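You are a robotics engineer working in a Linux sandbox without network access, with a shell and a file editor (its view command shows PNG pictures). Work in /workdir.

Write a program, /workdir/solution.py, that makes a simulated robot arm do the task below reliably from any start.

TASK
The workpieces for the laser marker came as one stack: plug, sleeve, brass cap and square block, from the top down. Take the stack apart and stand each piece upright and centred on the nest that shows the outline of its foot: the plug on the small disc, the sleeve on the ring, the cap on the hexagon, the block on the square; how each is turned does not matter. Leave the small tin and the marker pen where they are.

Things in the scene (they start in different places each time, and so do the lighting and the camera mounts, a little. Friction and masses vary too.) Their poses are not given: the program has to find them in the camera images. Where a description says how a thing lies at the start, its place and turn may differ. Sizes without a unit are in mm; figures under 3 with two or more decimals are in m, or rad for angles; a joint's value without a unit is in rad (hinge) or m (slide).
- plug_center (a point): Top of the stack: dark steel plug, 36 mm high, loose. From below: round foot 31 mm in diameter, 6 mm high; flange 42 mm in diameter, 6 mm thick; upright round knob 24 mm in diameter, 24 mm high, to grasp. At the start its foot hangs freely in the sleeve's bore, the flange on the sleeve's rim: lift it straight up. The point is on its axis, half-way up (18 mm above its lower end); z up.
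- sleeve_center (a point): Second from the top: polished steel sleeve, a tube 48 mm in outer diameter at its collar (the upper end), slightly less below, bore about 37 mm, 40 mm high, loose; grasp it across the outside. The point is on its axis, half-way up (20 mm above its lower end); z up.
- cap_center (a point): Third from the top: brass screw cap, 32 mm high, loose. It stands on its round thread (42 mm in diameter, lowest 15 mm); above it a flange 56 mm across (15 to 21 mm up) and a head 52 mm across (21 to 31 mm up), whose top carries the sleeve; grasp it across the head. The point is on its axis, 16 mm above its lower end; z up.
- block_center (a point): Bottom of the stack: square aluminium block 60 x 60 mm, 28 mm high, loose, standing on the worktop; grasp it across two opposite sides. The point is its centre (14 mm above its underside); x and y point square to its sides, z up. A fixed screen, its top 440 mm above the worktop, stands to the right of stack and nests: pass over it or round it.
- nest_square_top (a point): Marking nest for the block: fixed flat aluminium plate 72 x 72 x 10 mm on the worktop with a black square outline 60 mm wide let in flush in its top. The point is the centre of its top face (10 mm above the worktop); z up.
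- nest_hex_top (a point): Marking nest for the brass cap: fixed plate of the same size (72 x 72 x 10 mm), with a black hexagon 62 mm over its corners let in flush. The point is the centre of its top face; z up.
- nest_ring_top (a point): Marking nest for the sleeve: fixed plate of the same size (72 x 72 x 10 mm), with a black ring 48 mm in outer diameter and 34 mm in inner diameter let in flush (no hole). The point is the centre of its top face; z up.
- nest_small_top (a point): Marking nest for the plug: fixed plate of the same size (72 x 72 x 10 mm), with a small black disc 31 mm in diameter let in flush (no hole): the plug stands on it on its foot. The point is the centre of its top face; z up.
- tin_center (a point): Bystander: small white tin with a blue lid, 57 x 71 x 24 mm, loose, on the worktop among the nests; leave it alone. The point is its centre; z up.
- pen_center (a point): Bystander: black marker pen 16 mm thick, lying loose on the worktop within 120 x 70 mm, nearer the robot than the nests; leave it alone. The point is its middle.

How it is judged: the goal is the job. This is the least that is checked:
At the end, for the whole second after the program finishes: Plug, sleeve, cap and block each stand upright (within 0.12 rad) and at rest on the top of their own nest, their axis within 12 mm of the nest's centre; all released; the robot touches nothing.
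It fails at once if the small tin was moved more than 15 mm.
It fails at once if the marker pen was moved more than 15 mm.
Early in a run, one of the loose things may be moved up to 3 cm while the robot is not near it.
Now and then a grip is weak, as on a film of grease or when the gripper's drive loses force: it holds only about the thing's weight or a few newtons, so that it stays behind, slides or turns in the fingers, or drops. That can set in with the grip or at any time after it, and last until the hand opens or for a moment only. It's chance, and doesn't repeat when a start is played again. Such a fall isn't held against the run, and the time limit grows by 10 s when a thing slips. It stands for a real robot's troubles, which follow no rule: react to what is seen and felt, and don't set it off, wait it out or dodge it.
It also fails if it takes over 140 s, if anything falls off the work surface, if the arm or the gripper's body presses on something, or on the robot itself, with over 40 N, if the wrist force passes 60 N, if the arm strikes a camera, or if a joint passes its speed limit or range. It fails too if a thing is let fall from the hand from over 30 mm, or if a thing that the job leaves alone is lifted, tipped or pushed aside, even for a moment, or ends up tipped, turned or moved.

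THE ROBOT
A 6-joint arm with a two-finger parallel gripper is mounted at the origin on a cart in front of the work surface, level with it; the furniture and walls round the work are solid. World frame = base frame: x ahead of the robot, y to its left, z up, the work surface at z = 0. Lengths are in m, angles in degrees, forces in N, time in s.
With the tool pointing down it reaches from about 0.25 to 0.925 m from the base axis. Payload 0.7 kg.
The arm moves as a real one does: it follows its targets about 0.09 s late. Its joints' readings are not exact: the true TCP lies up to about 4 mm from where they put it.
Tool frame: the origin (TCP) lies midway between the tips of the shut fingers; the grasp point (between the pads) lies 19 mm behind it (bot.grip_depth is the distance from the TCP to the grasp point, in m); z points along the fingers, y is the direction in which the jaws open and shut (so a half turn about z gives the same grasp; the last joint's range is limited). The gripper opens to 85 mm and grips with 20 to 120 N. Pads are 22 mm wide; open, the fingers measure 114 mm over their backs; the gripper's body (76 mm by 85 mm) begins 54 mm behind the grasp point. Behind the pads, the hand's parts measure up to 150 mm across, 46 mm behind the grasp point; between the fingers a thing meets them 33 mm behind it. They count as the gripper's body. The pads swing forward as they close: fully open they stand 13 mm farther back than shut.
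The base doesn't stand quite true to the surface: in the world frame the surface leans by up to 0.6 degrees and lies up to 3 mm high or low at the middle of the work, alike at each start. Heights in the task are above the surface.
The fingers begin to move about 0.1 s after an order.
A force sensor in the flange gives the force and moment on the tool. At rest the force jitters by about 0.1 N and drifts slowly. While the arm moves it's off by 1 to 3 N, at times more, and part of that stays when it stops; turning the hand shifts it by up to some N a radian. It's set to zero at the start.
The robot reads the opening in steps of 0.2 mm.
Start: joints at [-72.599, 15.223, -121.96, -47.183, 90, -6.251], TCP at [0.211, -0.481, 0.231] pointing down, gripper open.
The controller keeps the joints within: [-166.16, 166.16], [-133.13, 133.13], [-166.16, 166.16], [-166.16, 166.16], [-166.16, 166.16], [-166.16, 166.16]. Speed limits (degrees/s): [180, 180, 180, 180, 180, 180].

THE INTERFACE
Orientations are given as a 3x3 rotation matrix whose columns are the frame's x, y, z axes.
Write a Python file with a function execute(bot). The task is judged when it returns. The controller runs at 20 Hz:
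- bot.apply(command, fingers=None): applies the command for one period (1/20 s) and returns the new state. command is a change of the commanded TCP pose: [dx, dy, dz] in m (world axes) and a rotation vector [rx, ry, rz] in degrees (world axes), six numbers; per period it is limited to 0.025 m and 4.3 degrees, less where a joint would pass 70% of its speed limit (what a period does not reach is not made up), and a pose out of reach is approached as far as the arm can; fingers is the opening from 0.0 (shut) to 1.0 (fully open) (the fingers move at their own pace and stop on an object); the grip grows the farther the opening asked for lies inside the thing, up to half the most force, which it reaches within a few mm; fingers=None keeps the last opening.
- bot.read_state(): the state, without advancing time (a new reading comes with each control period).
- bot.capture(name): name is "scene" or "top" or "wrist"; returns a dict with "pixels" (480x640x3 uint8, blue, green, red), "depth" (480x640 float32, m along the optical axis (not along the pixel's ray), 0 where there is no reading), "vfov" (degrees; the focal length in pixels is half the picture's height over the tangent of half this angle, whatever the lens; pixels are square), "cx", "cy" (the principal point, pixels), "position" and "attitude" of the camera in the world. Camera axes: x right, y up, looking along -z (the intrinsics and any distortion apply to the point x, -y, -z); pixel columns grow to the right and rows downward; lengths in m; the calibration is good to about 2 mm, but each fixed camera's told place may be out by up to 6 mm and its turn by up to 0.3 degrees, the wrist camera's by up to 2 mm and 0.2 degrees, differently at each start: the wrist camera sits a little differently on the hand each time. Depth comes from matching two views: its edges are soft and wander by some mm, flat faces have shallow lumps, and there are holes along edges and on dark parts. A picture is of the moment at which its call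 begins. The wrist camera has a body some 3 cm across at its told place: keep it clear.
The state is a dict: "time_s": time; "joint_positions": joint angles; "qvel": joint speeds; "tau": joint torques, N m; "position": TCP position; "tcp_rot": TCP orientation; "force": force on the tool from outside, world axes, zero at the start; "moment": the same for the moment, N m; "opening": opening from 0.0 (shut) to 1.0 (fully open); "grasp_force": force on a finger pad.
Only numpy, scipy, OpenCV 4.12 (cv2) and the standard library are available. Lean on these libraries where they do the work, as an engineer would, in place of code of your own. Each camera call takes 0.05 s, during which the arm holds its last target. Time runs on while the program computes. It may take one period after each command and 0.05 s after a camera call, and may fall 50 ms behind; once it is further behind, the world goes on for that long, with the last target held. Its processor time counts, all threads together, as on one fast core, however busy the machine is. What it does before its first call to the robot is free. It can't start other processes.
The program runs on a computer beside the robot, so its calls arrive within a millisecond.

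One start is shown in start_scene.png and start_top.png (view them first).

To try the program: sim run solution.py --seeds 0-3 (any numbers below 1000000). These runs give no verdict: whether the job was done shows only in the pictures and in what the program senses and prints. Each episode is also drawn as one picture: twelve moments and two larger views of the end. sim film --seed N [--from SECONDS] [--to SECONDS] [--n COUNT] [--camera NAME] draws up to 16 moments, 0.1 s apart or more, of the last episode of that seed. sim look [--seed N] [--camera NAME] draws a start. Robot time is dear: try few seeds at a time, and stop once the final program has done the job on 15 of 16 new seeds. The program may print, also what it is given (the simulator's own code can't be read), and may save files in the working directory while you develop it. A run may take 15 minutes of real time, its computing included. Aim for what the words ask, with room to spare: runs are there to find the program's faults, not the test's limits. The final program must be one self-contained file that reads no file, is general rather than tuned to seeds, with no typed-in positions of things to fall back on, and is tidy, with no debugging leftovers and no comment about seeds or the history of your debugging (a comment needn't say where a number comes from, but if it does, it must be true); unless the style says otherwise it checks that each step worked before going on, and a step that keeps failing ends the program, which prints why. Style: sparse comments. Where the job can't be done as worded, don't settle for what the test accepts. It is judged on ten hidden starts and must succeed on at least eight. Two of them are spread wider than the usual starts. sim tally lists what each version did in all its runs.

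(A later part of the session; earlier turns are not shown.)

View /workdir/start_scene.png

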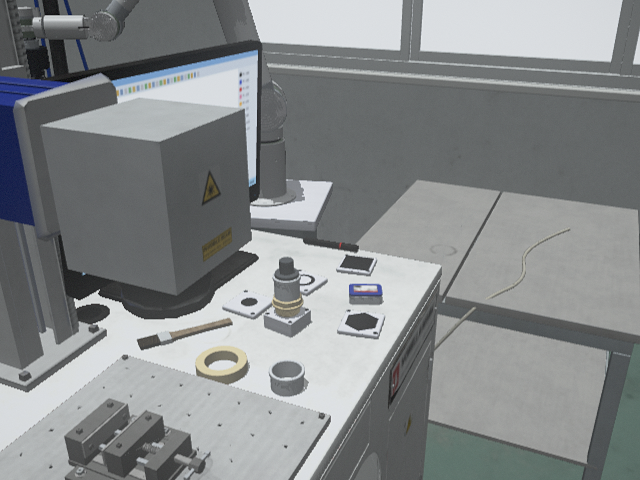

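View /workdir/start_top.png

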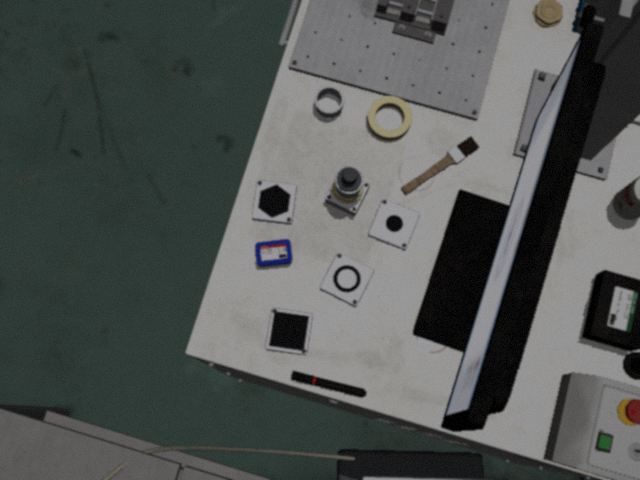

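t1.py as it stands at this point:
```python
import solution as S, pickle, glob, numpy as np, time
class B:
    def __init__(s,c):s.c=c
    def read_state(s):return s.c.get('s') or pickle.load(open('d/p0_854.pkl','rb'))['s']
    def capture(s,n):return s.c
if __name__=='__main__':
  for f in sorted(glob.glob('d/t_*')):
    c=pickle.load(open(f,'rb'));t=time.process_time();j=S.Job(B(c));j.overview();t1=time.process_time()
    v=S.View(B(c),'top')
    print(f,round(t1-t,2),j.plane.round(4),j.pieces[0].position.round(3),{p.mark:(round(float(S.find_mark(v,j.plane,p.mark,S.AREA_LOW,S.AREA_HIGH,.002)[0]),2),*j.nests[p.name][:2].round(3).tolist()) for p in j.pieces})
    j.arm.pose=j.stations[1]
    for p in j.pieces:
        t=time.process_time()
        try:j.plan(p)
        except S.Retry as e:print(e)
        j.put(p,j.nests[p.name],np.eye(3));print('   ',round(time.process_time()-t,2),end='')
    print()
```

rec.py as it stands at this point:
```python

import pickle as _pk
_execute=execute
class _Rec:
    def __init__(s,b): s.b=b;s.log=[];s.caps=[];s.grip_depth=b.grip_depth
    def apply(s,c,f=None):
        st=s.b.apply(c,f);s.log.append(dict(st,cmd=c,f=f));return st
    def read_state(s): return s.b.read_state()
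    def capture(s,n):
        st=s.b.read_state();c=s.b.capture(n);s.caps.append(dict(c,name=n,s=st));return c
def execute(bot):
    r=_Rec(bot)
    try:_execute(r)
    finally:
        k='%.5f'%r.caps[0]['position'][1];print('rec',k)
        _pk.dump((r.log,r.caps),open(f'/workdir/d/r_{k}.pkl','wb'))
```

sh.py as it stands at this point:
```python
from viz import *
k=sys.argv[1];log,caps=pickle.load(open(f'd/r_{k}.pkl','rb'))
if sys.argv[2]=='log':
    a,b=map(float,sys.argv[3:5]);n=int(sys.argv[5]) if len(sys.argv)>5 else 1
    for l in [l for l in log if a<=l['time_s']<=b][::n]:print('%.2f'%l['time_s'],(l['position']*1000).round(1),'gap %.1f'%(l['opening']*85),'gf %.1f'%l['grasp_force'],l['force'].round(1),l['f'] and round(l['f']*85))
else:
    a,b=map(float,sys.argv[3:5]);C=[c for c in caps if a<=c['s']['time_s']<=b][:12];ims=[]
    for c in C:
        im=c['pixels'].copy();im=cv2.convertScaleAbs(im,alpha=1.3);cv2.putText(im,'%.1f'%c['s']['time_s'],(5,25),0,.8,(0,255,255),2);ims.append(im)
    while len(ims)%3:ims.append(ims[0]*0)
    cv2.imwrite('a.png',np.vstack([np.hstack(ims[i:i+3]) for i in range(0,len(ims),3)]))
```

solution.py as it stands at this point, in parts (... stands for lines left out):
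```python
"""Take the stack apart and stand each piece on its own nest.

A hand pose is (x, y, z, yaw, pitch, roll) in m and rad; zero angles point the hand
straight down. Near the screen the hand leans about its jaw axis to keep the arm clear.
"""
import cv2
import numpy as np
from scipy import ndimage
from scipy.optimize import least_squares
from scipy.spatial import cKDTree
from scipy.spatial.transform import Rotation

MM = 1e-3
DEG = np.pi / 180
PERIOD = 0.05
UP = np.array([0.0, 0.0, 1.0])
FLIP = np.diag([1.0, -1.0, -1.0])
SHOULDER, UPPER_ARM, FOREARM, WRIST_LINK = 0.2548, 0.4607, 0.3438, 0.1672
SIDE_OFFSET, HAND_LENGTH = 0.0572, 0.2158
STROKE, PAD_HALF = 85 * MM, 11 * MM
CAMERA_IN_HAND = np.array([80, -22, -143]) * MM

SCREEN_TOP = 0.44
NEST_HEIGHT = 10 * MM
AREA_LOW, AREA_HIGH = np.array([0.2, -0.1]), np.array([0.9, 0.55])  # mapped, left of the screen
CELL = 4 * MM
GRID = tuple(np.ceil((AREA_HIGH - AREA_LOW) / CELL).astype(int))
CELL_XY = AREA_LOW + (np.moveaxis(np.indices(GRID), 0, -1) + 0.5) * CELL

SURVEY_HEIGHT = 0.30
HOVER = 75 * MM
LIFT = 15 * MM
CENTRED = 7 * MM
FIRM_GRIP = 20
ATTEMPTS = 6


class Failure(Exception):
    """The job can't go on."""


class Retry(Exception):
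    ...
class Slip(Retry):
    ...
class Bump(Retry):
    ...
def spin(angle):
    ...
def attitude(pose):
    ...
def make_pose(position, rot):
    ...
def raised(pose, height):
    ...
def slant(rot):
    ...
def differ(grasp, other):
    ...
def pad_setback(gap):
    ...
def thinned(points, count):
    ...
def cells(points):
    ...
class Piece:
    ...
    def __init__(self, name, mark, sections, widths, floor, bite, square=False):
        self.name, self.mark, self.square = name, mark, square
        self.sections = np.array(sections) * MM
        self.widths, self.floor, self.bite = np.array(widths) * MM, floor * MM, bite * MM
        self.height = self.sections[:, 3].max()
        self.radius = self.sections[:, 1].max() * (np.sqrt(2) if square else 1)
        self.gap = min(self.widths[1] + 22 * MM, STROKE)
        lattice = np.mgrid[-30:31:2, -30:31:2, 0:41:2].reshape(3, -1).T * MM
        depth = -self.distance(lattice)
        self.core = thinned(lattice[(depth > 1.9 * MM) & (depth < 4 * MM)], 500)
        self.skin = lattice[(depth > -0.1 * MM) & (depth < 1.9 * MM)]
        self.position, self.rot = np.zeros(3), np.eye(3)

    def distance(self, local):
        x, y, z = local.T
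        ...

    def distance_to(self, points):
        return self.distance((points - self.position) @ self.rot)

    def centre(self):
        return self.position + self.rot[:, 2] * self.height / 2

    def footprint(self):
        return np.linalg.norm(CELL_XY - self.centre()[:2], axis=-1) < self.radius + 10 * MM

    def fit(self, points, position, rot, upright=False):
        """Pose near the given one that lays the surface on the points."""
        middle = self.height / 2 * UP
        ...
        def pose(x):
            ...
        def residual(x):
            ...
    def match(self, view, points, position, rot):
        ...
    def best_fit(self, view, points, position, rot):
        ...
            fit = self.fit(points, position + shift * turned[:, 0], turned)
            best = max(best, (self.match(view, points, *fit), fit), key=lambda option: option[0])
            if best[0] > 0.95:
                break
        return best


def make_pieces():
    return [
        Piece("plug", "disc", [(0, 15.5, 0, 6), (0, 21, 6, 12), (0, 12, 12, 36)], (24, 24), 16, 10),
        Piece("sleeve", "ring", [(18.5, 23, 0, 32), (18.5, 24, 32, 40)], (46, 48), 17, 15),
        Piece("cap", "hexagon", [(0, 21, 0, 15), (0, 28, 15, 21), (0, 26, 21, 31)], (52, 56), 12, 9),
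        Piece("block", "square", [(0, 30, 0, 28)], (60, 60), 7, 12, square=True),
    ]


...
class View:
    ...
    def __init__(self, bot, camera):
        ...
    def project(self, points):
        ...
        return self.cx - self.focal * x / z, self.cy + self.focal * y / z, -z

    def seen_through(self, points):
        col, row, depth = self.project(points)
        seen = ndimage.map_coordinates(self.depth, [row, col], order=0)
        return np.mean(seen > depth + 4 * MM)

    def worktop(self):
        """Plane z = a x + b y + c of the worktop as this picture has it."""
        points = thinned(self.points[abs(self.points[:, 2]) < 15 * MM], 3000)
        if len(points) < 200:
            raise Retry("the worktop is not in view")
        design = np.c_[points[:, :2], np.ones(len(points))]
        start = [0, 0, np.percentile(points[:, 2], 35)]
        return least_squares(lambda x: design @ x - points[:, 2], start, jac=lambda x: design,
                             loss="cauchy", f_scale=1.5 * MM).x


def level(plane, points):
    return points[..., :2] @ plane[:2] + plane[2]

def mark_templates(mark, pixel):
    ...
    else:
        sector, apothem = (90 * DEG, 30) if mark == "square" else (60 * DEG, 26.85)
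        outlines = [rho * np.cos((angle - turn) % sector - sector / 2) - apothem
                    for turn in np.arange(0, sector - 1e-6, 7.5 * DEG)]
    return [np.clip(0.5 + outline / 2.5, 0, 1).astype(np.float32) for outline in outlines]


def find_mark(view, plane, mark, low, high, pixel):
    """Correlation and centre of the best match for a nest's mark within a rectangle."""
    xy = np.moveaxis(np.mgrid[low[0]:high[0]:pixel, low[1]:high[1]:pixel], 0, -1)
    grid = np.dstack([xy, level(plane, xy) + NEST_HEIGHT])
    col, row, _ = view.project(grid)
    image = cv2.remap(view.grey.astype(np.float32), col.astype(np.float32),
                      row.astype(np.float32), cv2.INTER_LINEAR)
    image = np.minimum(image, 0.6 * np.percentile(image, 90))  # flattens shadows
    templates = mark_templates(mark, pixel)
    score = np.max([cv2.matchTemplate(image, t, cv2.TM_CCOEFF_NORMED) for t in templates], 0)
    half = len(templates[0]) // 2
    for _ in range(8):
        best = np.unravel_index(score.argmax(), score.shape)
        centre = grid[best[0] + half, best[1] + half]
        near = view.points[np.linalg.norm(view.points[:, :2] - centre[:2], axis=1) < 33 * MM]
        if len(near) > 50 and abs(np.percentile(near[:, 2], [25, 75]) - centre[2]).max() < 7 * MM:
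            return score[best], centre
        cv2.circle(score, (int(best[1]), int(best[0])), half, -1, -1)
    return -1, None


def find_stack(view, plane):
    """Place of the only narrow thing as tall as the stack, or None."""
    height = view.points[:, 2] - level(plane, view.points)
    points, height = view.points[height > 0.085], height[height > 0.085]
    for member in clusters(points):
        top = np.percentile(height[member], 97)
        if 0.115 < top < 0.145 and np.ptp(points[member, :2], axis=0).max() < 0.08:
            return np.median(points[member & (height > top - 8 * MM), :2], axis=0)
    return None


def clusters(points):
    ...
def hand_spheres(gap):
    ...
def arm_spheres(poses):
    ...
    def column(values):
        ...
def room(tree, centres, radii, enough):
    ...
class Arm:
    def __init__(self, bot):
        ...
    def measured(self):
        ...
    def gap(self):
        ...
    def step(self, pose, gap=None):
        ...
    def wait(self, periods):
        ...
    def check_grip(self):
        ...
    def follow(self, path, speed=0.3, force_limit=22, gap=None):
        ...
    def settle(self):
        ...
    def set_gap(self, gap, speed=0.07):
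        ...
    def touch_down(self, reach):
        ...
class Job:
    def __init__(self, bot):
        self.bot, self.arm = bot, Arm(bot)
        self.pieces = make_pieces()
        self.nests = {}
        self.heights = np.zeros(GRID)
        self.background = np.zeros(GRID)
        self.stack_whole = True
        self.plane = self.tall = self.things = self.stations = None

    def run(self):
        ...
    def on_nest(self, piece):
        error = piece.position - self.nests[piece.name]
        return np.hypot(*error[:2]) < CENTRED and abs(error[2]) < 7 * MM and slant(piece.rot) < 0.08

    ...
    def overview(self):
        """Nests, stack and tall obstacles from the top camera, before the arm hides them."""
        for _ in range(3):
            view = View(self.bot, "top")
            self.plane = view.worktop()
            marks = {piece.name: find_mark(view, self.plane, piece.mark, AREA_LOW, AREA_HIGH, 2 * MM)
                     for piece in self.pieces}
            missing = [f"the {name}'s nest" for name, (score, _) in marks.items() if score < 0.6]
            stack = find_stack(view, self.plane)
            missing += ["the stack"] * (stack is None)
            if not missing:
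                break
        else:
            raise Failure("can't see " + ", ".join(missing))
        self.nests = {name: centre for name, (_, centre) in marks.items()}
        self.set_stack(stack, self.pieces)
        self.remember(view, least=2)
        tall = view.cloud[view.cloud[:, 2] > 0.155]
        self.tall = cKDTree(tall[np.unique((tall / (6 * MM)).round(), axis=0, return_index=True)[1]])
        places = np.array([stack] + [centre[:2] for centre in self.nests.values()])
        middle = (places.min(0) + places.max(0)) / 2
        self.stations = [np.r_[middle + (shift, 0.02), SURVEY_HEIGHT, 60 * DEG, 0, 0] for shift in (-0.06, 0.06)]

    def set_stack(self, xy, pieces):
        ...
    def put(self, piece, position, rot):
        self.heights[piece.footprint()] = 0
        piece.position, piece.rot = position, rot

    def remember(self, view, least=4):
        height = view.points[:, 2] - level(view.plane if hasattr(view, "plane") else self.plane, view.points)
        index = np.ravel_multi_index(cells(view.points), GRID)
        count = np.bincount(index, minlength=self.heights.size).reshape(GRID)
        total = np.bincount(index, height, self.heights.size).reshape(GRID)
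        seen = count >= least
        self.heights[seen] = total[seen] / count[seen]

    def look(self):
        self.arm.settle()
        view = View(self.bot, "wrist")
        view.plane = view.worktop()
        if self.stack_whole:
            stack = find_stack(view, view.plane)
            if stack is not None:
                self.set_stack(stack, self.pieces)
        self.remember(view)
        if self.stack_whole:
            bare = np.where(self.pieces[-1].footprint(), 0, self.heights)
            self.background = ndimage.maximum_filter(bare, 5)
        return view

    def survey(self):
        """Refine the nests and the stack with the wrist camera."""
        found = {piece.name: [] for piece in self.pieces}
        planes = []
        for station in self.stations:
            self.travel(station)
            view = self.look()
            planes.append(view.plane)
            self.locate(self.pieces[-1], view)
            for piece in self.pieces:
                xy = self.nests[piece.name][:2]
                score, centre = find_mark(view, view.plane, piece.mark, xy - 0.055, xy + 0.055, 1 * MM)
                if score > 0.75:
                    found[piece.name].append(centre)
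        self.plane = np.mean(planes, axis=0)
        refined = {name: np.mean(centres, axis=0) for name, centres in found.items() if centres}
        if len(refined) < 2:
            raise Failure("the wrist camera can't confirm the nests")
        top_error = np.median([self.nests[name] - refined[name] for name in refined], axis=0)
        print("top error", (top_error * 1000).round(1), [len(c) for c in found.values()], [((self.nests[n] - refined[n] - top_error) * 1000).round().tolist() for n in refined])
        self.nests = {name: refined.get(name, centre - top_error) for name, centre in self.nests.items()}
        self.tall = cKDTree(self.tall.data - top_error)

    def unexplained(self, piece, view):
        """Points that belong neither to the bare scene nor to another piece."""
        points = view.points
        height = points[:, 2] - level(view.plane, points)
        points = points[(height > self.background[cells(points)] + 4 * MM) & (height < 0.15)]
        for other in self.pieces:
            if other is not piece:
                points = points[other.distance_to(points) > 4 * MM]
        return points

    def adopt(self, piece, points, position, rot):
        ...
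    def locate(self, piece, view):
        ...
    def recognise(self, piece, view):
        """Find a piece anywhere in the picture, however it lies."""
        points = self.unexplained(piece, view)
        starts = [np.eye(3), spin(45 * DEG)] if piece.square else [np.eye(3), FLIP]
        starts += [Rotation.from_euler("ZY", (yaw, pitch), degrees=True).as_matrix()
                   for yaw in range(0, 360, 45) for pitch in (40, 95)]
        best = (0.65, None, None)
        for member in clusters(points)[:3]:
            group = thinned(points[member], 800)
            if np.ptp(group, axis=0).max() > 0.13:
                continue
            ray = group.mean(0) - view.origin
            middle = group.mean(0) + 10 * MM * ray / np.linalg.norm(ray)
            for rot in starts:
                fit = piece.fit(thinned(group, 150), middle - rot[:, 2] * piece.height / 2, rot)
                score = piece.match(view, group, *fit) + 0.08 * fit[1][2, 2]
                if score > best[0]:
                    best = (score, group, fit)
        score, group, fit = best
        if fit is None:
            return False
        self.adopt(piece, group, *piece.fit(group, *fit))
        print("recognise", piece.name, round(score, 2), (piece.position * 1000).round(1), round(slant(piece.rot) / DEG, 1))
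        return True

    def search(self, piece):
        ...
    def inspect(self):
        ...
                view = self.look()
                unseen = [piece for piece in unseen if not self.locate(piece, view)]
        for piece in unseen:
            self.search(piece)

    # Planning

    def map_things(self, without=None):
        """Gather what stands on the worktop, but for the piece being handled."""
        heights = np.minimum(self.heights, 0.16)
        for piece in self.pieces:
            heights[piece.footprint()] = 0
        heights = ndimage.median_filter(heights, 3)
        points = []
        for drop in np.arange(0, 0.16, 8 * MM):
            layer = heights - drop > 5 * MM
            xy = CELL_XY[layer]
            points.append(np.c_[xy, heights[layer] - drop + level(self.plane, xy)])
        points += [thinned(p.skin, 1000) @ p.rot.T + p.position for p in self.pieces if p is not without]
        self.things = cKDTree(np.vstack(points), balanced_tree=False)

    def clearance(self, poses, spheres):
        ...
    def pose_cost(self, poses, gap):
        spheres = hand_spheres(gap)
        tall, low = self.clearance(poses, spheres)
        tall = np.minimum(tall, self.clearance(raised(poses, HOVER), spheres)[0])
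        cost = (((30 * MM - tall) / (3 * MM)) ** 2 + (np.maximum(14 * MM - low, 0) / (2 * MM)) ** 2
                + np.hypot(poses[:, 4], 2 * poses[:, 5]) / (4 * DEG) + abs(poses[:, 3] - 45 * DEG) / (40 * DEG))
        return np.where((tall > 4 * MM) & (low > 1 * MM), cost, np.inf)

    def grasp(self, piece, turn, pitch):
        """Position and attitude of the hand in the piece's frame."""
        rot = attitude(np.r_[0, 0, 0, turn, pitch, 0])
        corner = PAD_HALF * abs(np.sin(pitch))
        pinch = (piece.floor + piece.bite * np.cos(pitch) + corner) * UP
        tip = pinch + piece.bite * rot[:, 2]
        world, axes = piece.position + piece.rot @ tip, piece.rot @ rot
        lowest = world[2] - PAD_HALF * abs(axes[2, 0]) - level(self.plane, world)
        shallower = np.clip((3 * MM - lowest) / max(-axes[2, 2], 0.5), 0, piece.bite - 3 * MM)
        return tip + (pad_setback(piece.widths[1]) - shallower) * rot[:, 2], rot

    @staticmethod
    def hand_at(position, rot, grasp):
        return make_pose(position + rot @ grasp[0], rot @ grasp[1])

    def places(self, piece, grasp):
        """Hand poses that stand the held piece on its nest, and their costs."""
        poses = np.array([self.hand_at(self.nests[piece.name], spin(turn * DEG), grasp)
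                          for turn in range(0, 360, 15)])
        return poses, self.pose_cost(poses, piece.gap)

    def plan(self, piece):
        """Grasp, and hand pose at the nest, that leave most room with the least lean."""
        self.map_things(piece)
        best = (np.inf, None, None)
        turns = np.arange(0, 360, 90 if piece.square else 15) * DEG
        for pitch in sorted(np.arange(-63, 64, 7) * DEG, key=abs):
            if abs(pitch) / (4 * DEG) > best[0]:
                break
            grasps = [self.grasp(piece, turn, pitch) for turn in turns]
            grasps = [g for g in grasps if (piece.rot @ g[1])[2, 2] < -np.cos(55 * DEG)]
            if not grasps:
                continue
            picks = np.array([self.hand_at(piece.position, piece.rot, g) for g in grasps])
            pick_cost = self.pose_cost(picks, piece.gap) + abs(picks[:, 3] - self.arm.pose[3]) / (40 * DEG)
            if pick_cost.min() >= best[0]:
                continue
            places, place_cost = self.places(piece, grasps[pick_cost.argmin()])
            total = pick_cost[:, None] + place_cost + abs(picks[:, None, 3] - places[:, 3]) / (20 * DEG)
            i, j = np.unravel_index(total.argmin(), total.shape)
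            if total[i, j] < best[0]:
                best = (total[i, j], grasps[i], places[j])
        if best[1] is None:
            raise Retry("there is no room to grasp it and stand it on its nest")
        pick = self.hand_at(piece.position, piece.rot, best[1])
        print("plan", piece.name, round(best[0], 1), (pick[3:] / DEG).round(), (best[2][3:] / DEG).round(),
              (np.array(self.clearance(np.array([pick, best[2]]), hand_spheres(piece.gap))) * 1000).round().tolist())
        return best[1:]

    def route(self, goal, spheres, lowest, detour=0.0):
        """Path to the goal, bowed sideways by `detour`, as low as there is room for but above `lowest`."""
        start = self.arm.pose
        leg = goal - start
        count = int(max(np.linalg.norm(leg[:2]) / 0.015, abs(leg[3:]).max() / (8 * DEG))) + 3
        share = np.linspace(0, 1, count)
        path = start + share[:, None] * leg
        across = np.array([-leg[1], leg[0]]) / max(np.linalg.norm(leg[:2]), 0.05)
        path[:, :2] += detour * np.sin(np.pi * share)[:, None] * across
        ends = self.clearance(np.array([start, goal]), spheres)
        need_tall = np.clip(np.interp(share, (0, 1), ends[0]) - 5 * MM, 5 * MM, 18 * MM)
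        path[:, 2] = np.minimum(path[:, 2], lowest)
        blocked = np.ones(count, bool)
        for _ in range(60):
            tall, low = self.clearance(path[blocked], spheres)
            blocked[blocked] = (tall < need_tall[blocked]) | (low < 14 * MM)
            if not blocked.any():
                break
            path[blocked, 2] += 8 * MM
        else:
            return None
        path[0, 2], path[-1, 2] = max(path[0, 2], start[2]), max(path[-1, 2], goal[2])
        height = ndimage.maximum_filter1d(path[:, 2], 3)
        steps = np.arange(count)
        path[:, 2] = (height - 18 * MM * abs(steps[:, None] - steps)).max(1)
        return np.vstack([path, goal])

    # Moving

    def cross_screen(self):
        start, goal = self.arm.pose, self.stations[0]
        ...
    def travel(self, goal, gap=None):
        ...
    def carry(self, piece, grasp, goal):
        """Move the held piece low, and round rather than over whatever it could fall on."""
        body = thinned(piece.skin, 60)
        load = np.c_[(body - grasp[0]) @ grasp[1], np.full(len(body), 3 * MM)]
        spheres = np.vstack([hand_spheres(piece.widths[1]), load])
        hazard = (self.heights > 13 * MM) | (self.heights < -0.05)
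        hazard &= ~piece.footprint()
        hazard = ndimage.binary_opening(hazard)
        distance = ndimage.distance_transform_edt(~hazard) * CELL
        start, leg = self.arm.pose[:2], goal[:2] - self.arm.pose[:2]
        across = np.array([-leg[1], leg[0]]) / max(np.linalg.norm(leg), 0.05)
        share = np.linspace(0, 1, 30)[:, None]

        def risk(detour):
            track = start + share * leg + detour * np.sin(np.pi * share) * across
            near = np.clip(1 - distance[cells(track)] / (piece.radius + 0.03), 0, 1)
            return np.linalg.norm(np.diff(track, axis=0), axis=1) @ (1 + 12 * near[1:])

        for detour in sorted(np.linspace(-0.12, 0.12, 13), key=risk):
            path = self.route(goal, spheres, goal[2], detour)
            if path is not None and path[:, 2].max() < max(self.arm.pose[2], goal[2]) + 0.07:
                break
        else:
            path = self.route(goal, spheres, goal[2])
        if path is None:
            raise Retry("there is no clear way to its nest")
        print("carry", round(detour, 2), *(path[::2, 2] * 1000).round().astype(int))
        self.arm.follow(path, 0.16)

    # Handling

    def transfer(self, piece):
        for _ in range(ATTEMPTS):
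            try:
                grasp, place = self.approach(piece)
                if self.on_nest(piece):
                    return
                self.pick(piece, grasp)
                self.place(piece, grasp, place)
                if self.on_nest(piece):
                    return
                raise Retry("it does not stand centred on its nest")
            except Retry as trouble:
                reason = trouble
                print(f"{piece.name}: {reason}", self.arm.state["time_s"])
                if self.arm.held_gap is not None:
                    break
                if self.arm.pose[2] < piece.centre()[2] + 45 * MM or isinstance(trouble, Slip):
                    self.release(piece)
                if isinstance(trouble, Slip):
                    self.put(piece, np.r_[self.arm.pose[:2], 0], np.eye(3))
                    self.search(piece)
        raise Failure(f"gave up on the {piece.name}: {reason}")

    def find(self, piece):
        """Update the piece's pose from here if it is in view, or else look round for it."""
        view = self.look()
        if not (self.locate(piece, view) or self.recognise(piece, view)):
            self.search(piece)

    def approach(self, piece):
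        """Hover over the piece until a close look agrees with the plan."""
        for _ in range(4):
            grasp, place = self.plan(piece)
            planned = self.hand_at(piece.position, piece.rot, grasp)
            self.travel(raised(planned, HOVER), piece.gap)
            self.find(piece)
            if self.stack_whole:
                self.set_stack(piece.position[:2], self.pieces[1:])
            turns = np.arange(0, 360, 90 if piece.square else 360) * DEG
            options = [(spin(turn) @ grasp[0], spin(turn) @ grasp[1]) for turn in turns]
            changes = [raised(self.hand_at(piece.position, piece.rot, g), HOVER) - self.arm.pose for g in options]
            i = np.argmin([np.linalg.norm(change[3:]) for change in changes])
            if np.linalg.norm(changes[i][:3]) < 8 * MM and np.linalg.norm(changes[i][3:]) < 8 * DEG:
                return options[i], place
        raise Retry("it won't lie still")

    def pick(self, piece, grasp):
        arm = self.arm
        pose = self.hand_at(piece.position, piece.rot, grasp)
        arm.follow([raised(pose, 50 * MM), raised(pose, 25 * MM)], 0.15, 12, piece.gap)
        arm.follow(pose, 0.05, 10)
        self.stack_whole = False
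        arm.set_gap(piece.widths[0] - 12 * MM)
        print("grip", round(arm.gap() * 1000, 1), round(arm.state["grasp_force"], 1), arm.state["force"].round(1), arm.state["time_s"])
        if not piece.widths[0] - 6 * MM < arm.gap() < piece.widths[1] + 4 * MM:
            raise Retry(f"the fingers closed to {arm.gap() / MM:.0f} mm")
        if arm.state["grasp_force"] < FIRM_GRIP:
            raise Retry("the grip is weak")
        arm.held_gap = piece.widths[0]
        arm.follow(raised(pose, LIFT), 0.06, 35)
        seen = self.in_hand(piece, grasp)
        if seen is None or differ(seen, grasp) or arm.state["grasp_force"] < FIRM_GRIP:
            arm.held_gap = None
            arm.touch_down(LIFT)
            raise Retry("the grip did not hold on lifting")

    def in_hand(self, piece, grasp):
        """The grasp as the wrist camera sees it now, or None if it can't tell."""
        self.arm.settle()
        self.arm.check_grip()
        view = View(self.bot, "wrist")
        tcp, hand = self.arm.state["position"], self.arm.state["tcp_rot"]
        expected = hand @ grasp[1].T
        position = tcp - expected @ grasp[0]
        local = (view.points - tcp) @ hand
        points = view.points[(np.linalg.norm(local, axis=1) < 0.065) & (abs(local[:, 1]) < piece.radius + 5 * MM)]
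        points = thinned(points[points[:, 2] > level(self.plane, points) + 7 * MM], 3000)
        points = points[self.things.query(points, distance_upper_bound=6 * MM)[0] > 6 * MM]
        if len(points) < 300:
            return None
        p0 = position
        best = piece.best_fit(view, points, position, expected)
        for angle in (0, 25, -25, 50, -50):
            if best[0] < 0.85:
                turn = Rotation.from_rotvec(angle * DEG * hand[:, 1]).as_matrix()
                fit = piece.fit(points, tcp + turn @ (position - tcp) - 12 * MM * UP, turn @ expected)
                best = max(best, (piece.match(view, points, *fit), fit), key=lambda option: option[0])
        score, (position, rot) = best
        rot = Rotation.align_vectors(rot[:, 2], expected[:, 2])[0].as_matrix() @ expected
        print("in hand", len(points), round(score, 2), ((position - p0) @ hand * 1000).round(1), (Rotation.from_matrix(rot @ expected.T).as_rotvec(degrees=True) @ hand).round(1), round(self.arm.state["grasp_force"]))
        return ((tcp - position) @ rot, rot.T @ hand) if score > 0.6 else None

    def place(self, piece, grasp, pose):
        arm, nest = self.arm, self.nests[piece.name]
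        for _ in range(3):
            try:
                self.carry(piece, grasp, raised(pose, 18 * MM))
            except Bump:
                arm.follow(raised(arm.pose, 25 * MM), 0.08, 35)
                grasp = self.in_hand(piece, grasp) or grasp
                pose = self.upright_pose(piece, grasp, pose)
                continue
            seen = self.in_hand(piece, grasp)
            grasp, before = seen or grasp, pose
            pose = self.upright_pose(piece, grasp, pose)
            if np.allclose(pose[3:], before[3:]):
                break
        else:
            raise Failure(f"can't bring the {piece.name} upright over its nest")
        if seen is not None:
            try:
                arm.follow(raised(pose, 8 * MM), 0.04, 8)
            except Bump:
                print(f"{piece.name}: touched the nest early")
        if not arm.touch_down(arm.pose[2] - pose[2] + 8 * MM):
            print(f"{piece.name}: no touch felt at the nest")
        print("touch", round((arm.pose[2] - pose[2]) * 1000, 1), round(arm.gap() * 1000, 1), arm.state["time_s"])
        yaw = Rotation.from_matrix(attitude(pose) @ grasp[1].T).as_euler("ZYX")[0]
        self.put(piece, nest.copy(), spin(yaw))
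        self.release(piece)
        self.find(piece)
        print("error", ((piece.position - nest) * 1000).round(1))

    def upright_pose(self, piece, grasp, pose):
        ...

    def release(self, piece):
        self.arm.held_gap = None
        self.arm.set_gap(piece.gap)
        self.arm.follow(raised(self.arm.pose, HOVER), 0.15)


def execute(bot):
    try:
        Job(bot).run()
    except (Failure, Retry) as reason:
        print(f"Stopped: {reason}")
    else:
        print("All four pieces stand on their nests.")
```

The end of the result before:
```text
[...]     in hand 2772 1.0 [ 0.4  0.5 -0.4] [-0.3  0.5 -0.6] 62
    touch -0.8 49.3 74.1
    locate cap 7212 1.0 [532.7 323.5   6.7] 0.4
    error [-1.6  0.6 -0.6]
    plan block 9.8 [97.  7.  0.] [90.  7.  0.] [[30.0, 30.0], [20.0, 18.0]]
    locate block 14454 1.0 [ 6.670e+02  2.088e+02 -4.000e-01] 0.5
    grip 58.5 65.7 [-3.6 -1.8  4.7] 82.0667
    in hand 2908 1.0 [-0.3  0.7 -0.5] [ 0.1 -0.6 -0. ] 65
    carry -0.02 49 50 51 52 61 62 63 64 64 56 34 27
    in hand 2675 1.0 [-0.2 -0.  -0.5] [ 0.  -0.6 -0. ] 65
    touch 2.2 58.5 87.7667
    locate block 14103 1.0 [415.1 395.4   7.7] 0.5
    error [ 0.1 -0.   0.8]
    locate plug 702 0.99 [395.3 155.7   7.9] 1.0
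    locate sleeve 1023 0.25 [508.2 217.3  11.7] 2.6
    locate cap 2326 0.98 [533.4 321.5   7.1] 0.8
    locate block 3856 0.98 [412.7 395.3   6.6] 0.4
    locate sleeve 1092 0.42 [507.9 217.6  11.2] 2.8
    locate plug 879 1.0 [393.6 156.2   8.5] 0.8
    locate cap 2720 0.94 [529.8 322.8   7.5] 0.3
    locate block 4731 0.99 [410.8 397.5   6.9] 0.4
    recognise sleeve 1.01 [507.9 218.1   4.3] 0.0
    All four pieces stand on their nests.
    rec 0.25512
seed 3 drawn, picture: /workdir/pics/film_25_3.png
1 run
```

```bash
cd /workdir; sim film --seed 3 --from 37.4 --to 38.9 --n 12 --camera wrist; sim film --seed 3 --from 44 --to 54 --n 6 --camera wrist; ulimit -f; ls -la d | tail -30
```

```text
picture: /workdir/pics/part_1_3.png
picture: /workdir/pics/part_2_3.png
unlimited
total 457392
drwxr-xr-x 2 agent agent     4096 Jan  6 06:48 .
drwxr-xr-x 4 agent agent     4096 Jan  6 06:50 ..
-rw-r--r-- 1 agent agent 32512702 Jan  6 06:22 e_0.439.pkl
-rw-r--r-- 1 agent agent  6452984 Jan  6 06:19 p0_854.pkl
-rw-r--r-- 1 agent agent  6452984 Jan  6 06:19 p1_853.pkl
-rw-r--r-- 1 agent agent 52477336 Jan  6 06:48 r_0.24276.pkl
-rw-r--r-- 1 agent agent 67108864 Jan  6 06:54 r_0.25512.pkl
-rw-r--r-- 1 agent agent 48086758 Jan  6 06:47 r_0.25558.pkl
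-rw-r--r-- 1 agent agent 48046893 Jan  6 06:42 r_0.25980.pkl
-rw-r--r-- 1 agent agent 43702787 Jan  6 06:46 r_0.26109.pkl
-rw-r--r-- 1 agent agent 50259224 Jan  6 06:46 r_0.26148.pkl
-rw-r--r-- 1 agent agent 43691493 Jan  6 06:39 r_0.26291.pkl
-rw-r--r-- 1 agent agent 43692693 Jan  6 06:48 r_0.27181.pkl
-rw-r--r-- 1 agent agent  2150927 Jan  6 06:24 t_0.24276.pkl
-rw-r--r-- 1 agent agent  2150927 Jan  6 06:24 t_0.24731.pkl
-rw-r--r-- 1 agent agent  2150927 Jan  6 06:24 t_0.25376.pkl
-rw-r--r-- 1 agent agent  2150927 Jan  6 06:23 t_0.25512.pkl
-rw-r--r-- 1 agent agent  2150927 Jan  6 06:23 t_0.25558.pkl
-rw-r--r-- 1 agent agent  2150927 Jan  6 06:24 t_0.25667.pkl
-rw-r--r-- 1 agent agent  2150927 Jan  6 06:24 t_0.25778.pkl
-rw-r--r-- 1 agent agent  2150927 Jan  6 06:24 t_0.25980.pkl
-rw-r--r-- 1 agent agent  2150927 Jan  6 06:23 t_0.26109.pkl
-rw-r--r-- 1 agent agent  2150927 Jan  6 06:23 t_0.26148.pkl
-rw-r--r-- 1 agent agent  2150927 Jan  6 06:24 t_0.26788.pkl
-rw-r--r-- 1 agent agent  2150927 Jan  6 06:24 t_0.27181.pkl
```

View /workdir/pics/part_1_3.png

View /workdir/pics/part_2_3.png

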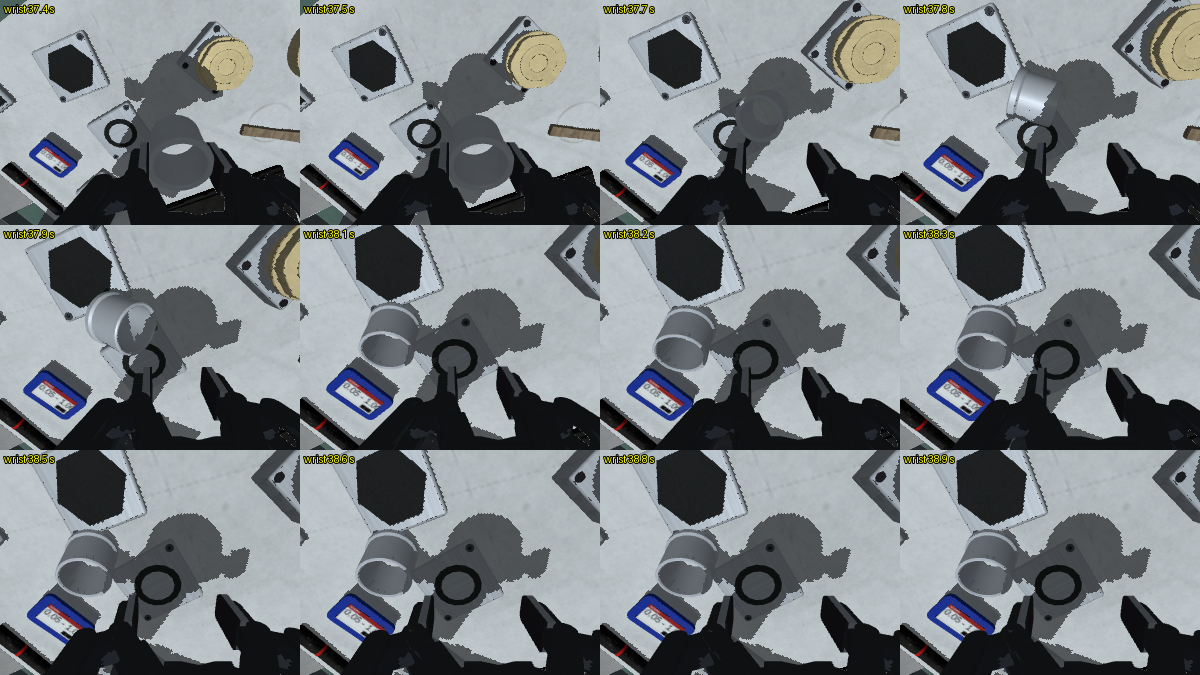

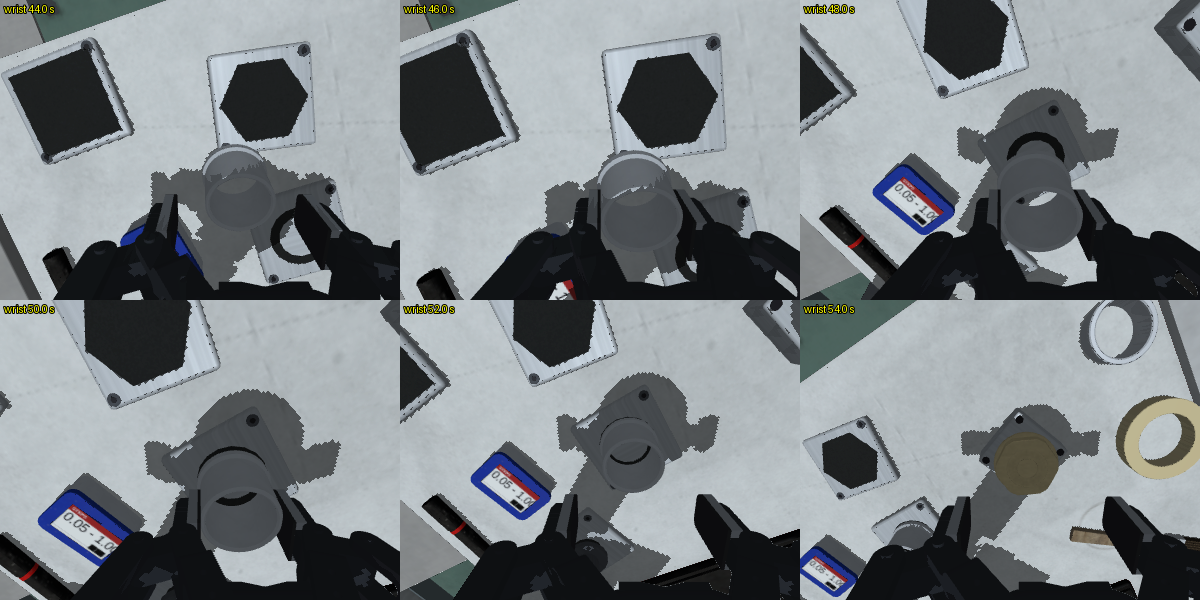

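```bash
cd /workdir; cp solution.py v1_solution.py; python3 - <<'E'
s=open('solution.py').read()
def rep(a,b):
    global s
    assert s.count(a)==1,a
    s=s.replace(a,b)
def between(a,b,new):
    global s
    i=s.index(a);j=s.index(b,i);s=s[:i]+new+s[j:]
rep('import cv2\n','from dataclasses import dataclass\nfrom functools import cached_property\n\nimport cv2\n')
rep("CENTRED = 7 * MM","CENTRED = 8 * MM")
rep("ATTEMPTS = 6","COLLAR_READING = 44.3 * MM  # the squeezed opening is wider on the sleeve's collar, narrower below\nATTEMPTS = 7")
rep("GRID = tuple","UNSEEN = -1.0\nGRID = tuple")
rep("(18.5, 23, 0, 32), (18.5, 24, 32, 40)","(18.5, 23, 0, 34), (18.5, 24, 34, 40)")
rep("(52, 56), 12, 9)","(52, 56), 10, 9)")
rep("        self.position, self.rot = np.zeros(3), np.eye(3)\n","        self.position, self.rot = np.zeros(3), np.eye(3)\n        self.lost = False\n        self.ends_known = True\n")
rep("    def footprint(self):","""    def turn_over(self):
        self.position, self.rot = self.position + self.height * self.rot[:, 2], self.rot @ FLIP

    def resting(self, spot, rot):
        \"\"\"Its position when it rests centred on a spot in the given attitude.\"\"\"
        return spot - np.r_[rot[:2, 2] * self.height / 2, (self.skin @ rot[2]).min()]

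    def footprint(self):""")
rep("def make_pieces():",'''@dataclass
class Move:
    """A grasp (hand position and attitude in the piece's frame) and where the piece is set down."""
    grasp: tuple
    spot: np.ndarray
    standing: bool
    pose: np.ndarray = None

    def up(self):
        """The direction in the piece's frame that is to point up."""
        radial = -self.grasp[1][:, 2] * (1, 1, 0)
        return UP if self.standing else radial / np.linalg.norm(radial)

    def piece_rot(self):
        return attitude(self.pose) @ self.grasp[1].T


def make_pieces():''')
rep("    def worktop(self):","    @cached_property\n    def plane(self):")
rep("def find_mark(view, plane, mark","def find_mark(view, mark")
rep("level(plane, xy) + NEST","level(view.plane, xy) + NEST")
rep("def find_stack(view, plane):","def find_stack(view):")
rep("    height = view.points[:, 2] - level(plane, view.points)\n    points, height = view.points[height > 0.085], height[height > 0.085]","    points, height = view.points[view.heights > 0.085], view.heights[view.heights > 0.085]")
rep("""f_scale=1.5 * MM).x
""","""f_scale=1.5 * MM).x

    @cached_property
    def heights(self):
        return self.points[:, 2] - level(self.plane, self.points)
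""")
rep("self.plane = view.worktop()\n            marks","self.plane = view.plane\n            marks")
rep("find_mark(view, self.plane, ","find_mark(view, ");rep("find_mark(view, view.plane, ","find_mark(view, ")
rep("find_stack(view, self.plane)","find_stack(view)");rep("find_stack(view, view.plane)","find_stack(view)")
rep("        view.plane = view.worktop()\n","")
between("        height = view.points[:, 2] - level(view.plane if","        index =","")
rep("np.bincount(index, height, ","np.bincount(index, view.heights, ")
rep("""        self.heights = np.zeros(GRID)
        self.background = np.zeros(GRID)
""","""        self.heights = np.full(GRID, UNSEEN)
        self.bare = np.zeros(GRID)  # the heights without the pieces
""")
rep("        self.heights[piece.footprint()] = 0\n        piece.position","        self.heights = np.where(piece.footprint(), self.bare, self.heights)\n        piece.position")
rep("""            bare = np.where(self.pieces[-1].footprint(), 0, self.heights)
            self.background = ndimage.maximum_filter(bare, 5)
""","""            self.bare = np.where(self.pieces[-1].footprint(), 0, self.heights)
""")
rep("""        points = view.points
        height = points[:, 2] - level(view.plane, points)
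        points = points[(height > self.background[cells(points)] + 4 * MM) & (height < 0.15)]
""","""        background = np.maximum(ndimage.maximum_filter(self.bare, 5), 0)[cells(view.points)]
        points = view.points[(view.heights > background + 4 * MM) & (view.heights < 0.15)]
""")
rep("        return np.hypot(*error[:2]) < CENTRED and abs(error[2]) < 7 * MM and slant(piece.rot) < 0.08",
"        return (np.hypot(*error[:2]) < CENTRED and abs(error[2]) < 7 * MM and slant(piece.rot) < 0.08\n                and piece.ends_known and not piece.lost)")
rep("""        self.adopt(piece, group, *piece.fit(group, *fit))
""","""        self.adopt(piece, group, *piece.fit(group, *fit))
        piece.lost, piece.ends_known = False, piece.name != "sleeve"
""")
between("    def map_things(","        points = []",'''    def surroundings(self):
        heights = self.heights
        for piece in self.pieces:
            heights = np.where(piece.footprint(), self.bare, heights)
        return ndimage.median_filter(heights, 3)

    def elbow_room(self, piece, height):
        """Each cell's distance from the worktop's edge, other pieces and all that is over `height`."""
        heights = self.surroundings()
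        taken = (heights > height) | ndimage.binary_opening(heights < -0.05, iterations=3)
        for other in self.pieces:
            if other is not piece:
                taken |= other.footprint()
        return ndimage.distance_transform_edt(~taken) * CELL

    def free_spot(self, piece):
        """A bare patch of worktop among the nests, well away from the screen."""
        grid = np.dstack([CELL_XY, level(self.plane, CELL_XY)])
        space = self.elbow_room(piece, 5 * MM)
        grid, space = grid[space > 0.02], space[space > 0.02]
        from_screen = self.tall.query(grid + 0.3 * UP)[0]
        from_nests = np.linalg.norm(grid - np.mean(list(self.nests.values()), axis=0), axis=1)
        merit = np.minimum(space, 0.055) + 0.15 * np.minimum(from_screen, 0.24) - 0.05 * from_nests
        return grid[merit.argmax()]

    def map_things(self, without=None):
        """Gather what stands on the worktop, but for the piece being handled."""
        heights = np.minimum(self.surroundings(), 0.16)
''')
between("    def grasp(self","    def route(",'''    def grasp(self, piece, turn, pitch):
        """Hand position and attitude in the piece's frame; beyond 90 degrees of pitch it comes from the foot."""
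        rot = attitude(np.r_[0, 0, 0, turn, pitch, 0])
        from_foot = np.cos(pitch) < 0
        pinch = piece.floor + piece.bite * abs(np.cos(pitch)) + PAD_HALF * abs(np.sin(pitch))
        if from_foot and piece.name == "plug":
            pinch -= (piece.radius - piece.bite) * np.cos(pitch)  # past the flange
        elif from_foot:
            pinch = piece.height - pinch
        tip = pinch * UP + piece.bite * rot[:, 2]
        world, axes = piece.position + piece.rot @ tip, piece.rot @ rot
        lowest = world[2] - PAD_HALF * abs(axes[2, 0]) - level(self.plane, world)
        shallower = np.clip((4 * MM - lowest) / max(-axes[2, 2], 0.5), 0, piece.bite - 3 * MM)
        return tip + (pad_setback(piece.widths[1]) - shallower) * rot[:, 2], rot

    @staticmethod
    def hand_at(position, rot, grasp):
        return make_pose(position + rot @ grasp[0], rot @ grasp[1])

    def places(self, piece, move):
        """Hand poses that set the held piece down, and their costs."""
        rest = Rotation.align_vectors(UP, move.up())[0].as_matrix()
        rest = spin(-make_pose(np.zeros(3), rest @ move.grasp[1])[3]) @ rest
        rots = [spin(turn * DEG) @ rest for turn in range(0, 360, 15)]
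        poses = np.array([self.hand_at(piece.resting(move.spot, rot), rot, move.grasp) for rot in rots])
        costs = self.pose_cost(poses, piece.gap)
        if not move.standing:  # its top end away from the screen, for the next grasp
            costs += [30 * (1 - (rot @ UP) @ spin(PREFERRED_YAW)[:, 0]) for rot in rots]
        return poses, costs

    def best_move(self, piece, spot, standing):
        """The move to a spot that leaves most room with the least lean, or None."""
        least, best = np.inf, None
        turns = np.arange(0, 360, 90 if piece.square else 15) * DEG
        for lean in sorted(np.arange(-63, 64, 7), key=abs):
            if abs(lean) / 4 > least:
                break
            pitches = [lean] if standing else [90 + lean, -90 - lean]
            for pitch in pitches:
                if piece.name == "plug" and abs(pitch) > 115:
                    continue
                grasps = [self.grasp(piece, turn, pitch * DEG) for turn in turns]
                grasps = [g for g in grasps if (piece.rot @ g[1])[2, 2] < -np.cos(55 * DEG)]
                if not grasps:
                    continue
                picks = np.array([self.hand_at(piece.position, piece.rot, g) for g in grasps])
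                costs = self.pose_cost(picks, piece.gap) + abs(picks[:, 3] - self.arm.pose[3]) / (40 * DEG)
                if costs.min() >= least:
                    continue
                places, place_costs = self.places(piece, Move(grasps[costs.argmin()], spot, standing))
                total = costs[:, None] + place_costs + abs(picks[:, None, 3] - places[:, 3]) / (20 * DEG)
                i, j = np.unravel_index(total.argmin(), total.shape)
                if total[i, j] < least:
                    least, best = total[i, j], Move(grasps[i], spot, standing, places[j])
        return least, best

    def plan(self, piece):
        """Straight to the nest if there is room; a fallen piece may need a stop on the way."""
        self.map_things(piece)
        cost, move = self.best_move(piece, self.nests[piece.name], True)
        if cost > TIGHT:
            spot = self.free_spot(piece)
            tipped = slant(piece.rot) > 45 * DEG
            for standing in (True, False) if tipped else (True,):
                other_cost, other = self.best_move(piece, spot, standing)
                other_cost += TIGHT / 3 if standing else TIGHT / 2
                if other_cost < cost:
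                    cost, move = other_cost, other
        if move is None:
            raise Retry("there is no room to grasp it and set it down")
        pick = self.hand_at(piece.position, piece.rot, move.grasp)
        print("plan", piece.name, round(cost, 1), move.standing, move.spot.round(3), (pick[3:] / DEG).round(), (move.pose[3:] / DEG).round(), (np.array(self.clearance(np.array([pick, move.pose]), hand_spheres(piece.gap))) * 1000).round().tolist())
        return move

''')
rep('"""The move to a spot that leaves most room with the least lean, or None."""','"""Cost and move to a spot that leave most room with the least lean."""')
rep("abs(poses[:, 3] - 45 * DEG)","abs(poses[:, 3] - PREFERRED_YAW)")
rep("FIRM_GRIP = 20","PREFERRED_YAW = 45 * DEG\nTIGHT = 75  # plan cost above which a move has little room\nFIRM_GRIP = 20")
rep("(height - 18 * MM * abs","(height - 28 * MM * abs")
between("        hazard = (self.heights","        start, leg =","""        hazards = [(12, self.elbow_room(piece, 14 * MM), piece.radius + 0.03),
                   (2, self.elbow_room(piece, 6 * MM), piece.radius)]
""")
between("            near = np.clip(1 - distance","        for detour in","""            danger = sum(weight * np.clip(1 - space[cells(track)] / reach, 0, 1) for weight, space, reach in hazards)
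            return np.linalg.norm(np.diff(track, axis=0), axis=1) @ (1 + danger[1:])

""")
between("    def transfer(","    def in_hand(",'''    def transfer(self, piece):
        for _ in range(ATTEMPTS):
            reason = "it does not stand centred on its nest"
            try:
                if piece.lost:
                    self.search(piece)
                move = None if self.on_nest(piece) else self.approach(piece)
                if not self.on_nest(piece):
                    self.handle(piece, move)
                    self.find(piece)
                    print("error", ((piece.position - move.spot) * 1000).round(1))
            except Retry as trouble:
                reason = trouble
                print(f"{piece.name}: {reason}", self.arm.state["time_s"])
            if self.on_nest(piece):
                return
        raise Failure(f"gave up on the {piece.name}: {reason}")

    def find(self, piece):
        """Update the piece's pose from here if it is in view, or else look round for it."""
        view = self.look()
        if not (self.locate(piece, view) or self.recognise(piece, view)):
            self.search(piece)

    def approach(self, piece):
        """Hover over the piece until a close look agrees with the plan."""
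        for _ in range(4):
            move = self.plan(piece)
            self.travel(raised(self.hand_at(piece.position, piece.rot, move.grasp), HOVER), piece.gap)
            planned = piece.rot
            self.find(piece)
            if self.stack_whole:
                self.set_stack(piece.position[:2], self.pieces[1:])
            turn = Rotation.from_matrix(piece.rot.T @ planned).as_rotvec()[2]
            piece.rot = piece.rot @ spin(round(turn / (90 * DEG)) * 90 * DEG if piece.square else turn)
            change = raised(self.hand_at(piece.position, piece.rot, move.grasp), HOVER) - self.arm.pose
            if np.linalg.norm(change[:3]) < 8 * MM and np.linalg.norm(change[3:]) < 8 * DEG:
                return move
        raise Retry("it won't lie still")

    def handle(self, piece, move):
        """Pick the piece up and set it down, ending with the hand empty and clear of it."""
        arm = self.arm
        self.map_things(piece)
        try:
            self.pick(piece, move.grasp)
            self.place(piece, move)
        except Retry as trouble:
            if arm.held_gap is not None or isinstance(trouble, Slip):
                piece.lost = True
                self.put(piece, np.r_[arm.pose[:2], 0], np.eye(3))
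            raise
        finally:
            if arm.held_gap is not None:
                arm.held_gap = None
                arm.touch_down(arm.pose[2] - level(self.plane, arm.pose))
            arm.set_gap(piece.gap)
            arm.follow(raised(arm.pose, HOVER), 0.15)

    def pick(self, piece, grasp):
        arm = self.arm
        pose = self.hand_at(piece.position, piece.rot, grasp)
        arm.follow([raised(pose, 50 * MM), raised(pose, 25 * MM)], 0.15, 12, piece.gap)
        arm.follow(pose, 0.05, 10)
        self.stack_whole = False
        arm.set_gap(piece.widths[0] - 12 * MM)
        print("grip", round(arm.gap() * 1000, 1), round(arm.state["grasp_force"], 1), arm.state["force"].round(1), arm.state["time_s"])
        if not piece.widths[0] - 6 * MM < arm.gap() < piece.widths[1] + 4 * MM:
            raise Retry(f"the fingers closed to {arm.gap() / MM:.0f} mm")
        if arm.state["grasp_force"] < FIRM_GRIP:
            raise Retry("the grip is weak")
        if not piece.ends_known:
            piece.ends_known = True
            if (arm.gap() > COLLAR_READING) != (grasp[1][2, 2] <= 1e-6):
                piece.turn_over()
                raise Retry("its collar is at the other end")
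        arm.held_gap = piece.widths[0]
        arm.follow(raised(pose, LIFT), 0.06, 35)
        seen = self.in_hand(piece, grasp)
        if seen is None or differ(seen, grasp) or arm.state["grasp_force"] < FIRM_GRIP:
            arm.held_gap = None
            arm.touch_down(LIFT)
            raise Retry("the grip did not hold on lifting")

''')
rep("level(self.plane, points) + 7 * MM], 3000)","level(self.plane, points) + 15 * MM], 3000)")
between("    def place(self","def execute(",'''    def place(self, piece, move):
        arm = self.arm
        for _ in range(3):
            try:
                self.carry(piece, move.grasp, raised(move.pose, 18 * MM))
                arrived = True
            except Bump:
                arm.follow(raised(arm.pose, 25 * MM), 0.08, 35)
                arrived = False
            seen = self.in_hand(piece, move.grasp)
            move.grasp = seen or move.grasp
            turned = self.adjust(piece, move)
            if arrived and not turned:
                break
        else:
            raise Retry("it can't be brought level over its place")
        if seen is not None:
            try:
                arm.follow(raised(move.pose, 8 * MM), 0.04, 8)
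            except Bump:
                print(f"{piece.name}: touched down early")
        if not arm.touch_down(arm.pose[2] - move.pose[2] + 8 * MM):
            print(f"{piece.name}: no touch felt on setting it down")
        arm.held_gap = None
        print("touch", round((arm.pose[2] - move.pose[2]) * 1000, 1), round(arm.gap() * 1000, 1), arm.state["time_s"])
        self.put(piece, piece.resting(move.spot, move.piece_rot()), move.piece_rot())

    def adjust(self, piece, move):
        """Suit the hand's pose at the place to the grasp as it is now; says whether the hand must turn."""
        rot = move.piece_rot()
        if (rot @ move.up())[2] < np.cos(4 * DEG):
            poses, costs = self.places(piece, move)
            costs += abs(poses[:, 3] - move.pose[3]) / (10 * DEG)
            if np.isfinite(costs.min()):
                move.pose = poses[costs.argmin()]
                return True
        move.pose = np.r_[piece.resting(move.spot, rot) + rot @ move.grasp[0], move.pose[3:]]
        return False


''')
open('solution.py','w').write(s)

r=open('rec.py').read()
r=r.replace("_pk.dump((r.log,r.caps),open(f'/workdir/d/r_{k}.pkl','wb'))","_pk.dump((r.log,r.caps[:26]),open(f'/workdir/d/r_{k}.pkl','wb'));_pk.dump(r.caps[26:52],open(f'/workdir/d/x_{k}.pkl','wb'))")
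open('rec.py','w').write(r)
t=open('sh.py').read().replace("if sys.argv[2]=='log'","import os\nif os.path.exists(f'd/x_{k}.pkl'):caps+=pickle.load(open(f'd/x_{k}.pkl','rb'))\nif sys.argv[2]=='log'");open('sh.py','w').write(t)
E
rm d/r_0.25512.pkl
cat > t4.py <<'E'
import solution as S, pickle, glob, numpy as np, time, builtins, collections, sys
from scipy.spatial.transform import Rotation as Ro
from t1 import B
S.print=lambda *a,**k:None
rng=np.random.default_rng(int(sys.argv[1]));res=collections.Counter();T=[]
for f in sorted(glob.glob('d/t_*')):
  c=pickle.load(open(f,'rb'))
  for k in range(3):
    j=S.Job(B(c));j.overview();j.arm.pose=j.stations[0];st=j.pieces[0].position.copy()
    j.bare=np.where(np.linalg.norm(S.CELL_XY-st[:2],axis=-1)<.075,0,j.heights);j.heights=j.bare.copy()
    for p in j.pieces[:k]:j.put(p,j.nests[p.name],np.eye(3))
    p=j.pieces[k];sp=j.elbow_room(p,.006)
    for _ in range(1000):
        xy=st[:2]+(j.nests[p.name][:2]-st[:2])*rng.uniform(.2,1)+rng.normal(0,.04,2)
        if sp[S.cells(xy[None])][0]>.026:break
    sl=[[110,110],[90,180],[78,180]][k][rng.random()<.3]
    rot=Ro.from_euler('ZY',(rng.uniform(0,360),sl),degrees=True).as_matrix()
    j.put(p,p.resting(np.r_[xy,S.level(j.plane,xy)],rot),rot);o=''
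    for n in range(5):
        t=time.process_time()
        try:m=j.plan(p)
        except S.Retry:o+='X';break
        finally:T.append(time.process_time()-t)
        j.put(p,p.resting(m.spot,m.piece_rot()),m.piece_rot())
        o+='N' if j.on_nest(p) else 'S' if m.standing else 'L'
        if o[-1]=='N':break
        if not m.standing:
            a=p.rot[:,2];rot=Ro.from_euler('ZY',(np.degrees(np.arctan2(a[1],a[0])),[110,90,78][k]),degrees=True).as_matrix();j.put(p,p.resting(m.spot,rot),rot)
    res[p.name,sl,o]+=1
    if 'X' in o or len(o)>3:print(f,p.name,sl,xy.round(3),o)
print(sorted(res.items()),np.percentile(T,[50,100]))
E
for i in 0 1 2; do OMP_NUM_THREADS=1 python3 t4.py $i & done; wait
```

```text
d/t_0.24276.pkl plug 110 [0.462 0.201] X
d/t_0.24276.pkl sleeve 90 [0.618 0.161] X
d/t_0.24731.pkl plug 110 [0.42  0.251] X
d/t_0.26788.pkl plug 110 [0.558 0.155] X
[(('cap', 78, 'LN'), 4), (('cap', 78, 'N'), 7), (('cap', 180, 'LN'), 1), (('plug', 110, 'LN'), 3), (('plug', 110, 'N'), 6), (('plug', 110, 'X'), 3), (('sleeve', 90, 'LN'), 2), (('sleeve', 90, 'N'), 5), (('sleeve', 90, 'X'), 1), (('sleeve', 180, 'LN'), 4)] [0.19850574 0.55793593]
d/t_0.25512.pkl plug 110 [0.511 0.117] X
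d/t_0.25558.pkl plug 110 [0.487 0.329] LLLLL
[(('cap', 78, 'LN'), 1), (('cap', 78, 'N'), 6), (('cap', 180, 'LN'), 5), (('plug', 110, 'LLLLL'), 1), (('plug', 110, 'LN'), 8), (('plug', 110, 'N'), 2), (('plug', 110, 'X'), 1), (('sleeve', 90, 'LN'), 1), (('sleeve', 90, 'N'), 6), (('sleeve', 180, 'LN'), 5)] [0.21800725 0.54599184]
d/t_0.24276.pkl plug 110 [0.52  0.185] X
d/t_0.25512.pkl plug 110 [0.535 0.136] X
d/t_0.25558.pkl plug 110 [0.527 0.378] LLLLL
d/t_0.25778.pkl plug 110 [0.392 0.179] X
[(('cap', 78, 'LN'), 1), (('cap', 78, 'N'), 5), (('cap', 180, 'LN'), 6), (('plug', 110, 'LLLLL'), 1), (('plug', 110, 'LN'), 6), (('plug', 110, 'N'), 2), (('plug', 110, 'X'), 3), (('sleeve', 90, 'LN'), 2), (('sleeve', 90, 'N'), 7), (('sleeve', 180, 'LN'), 3)] [0.23282017 0.59074322]
```

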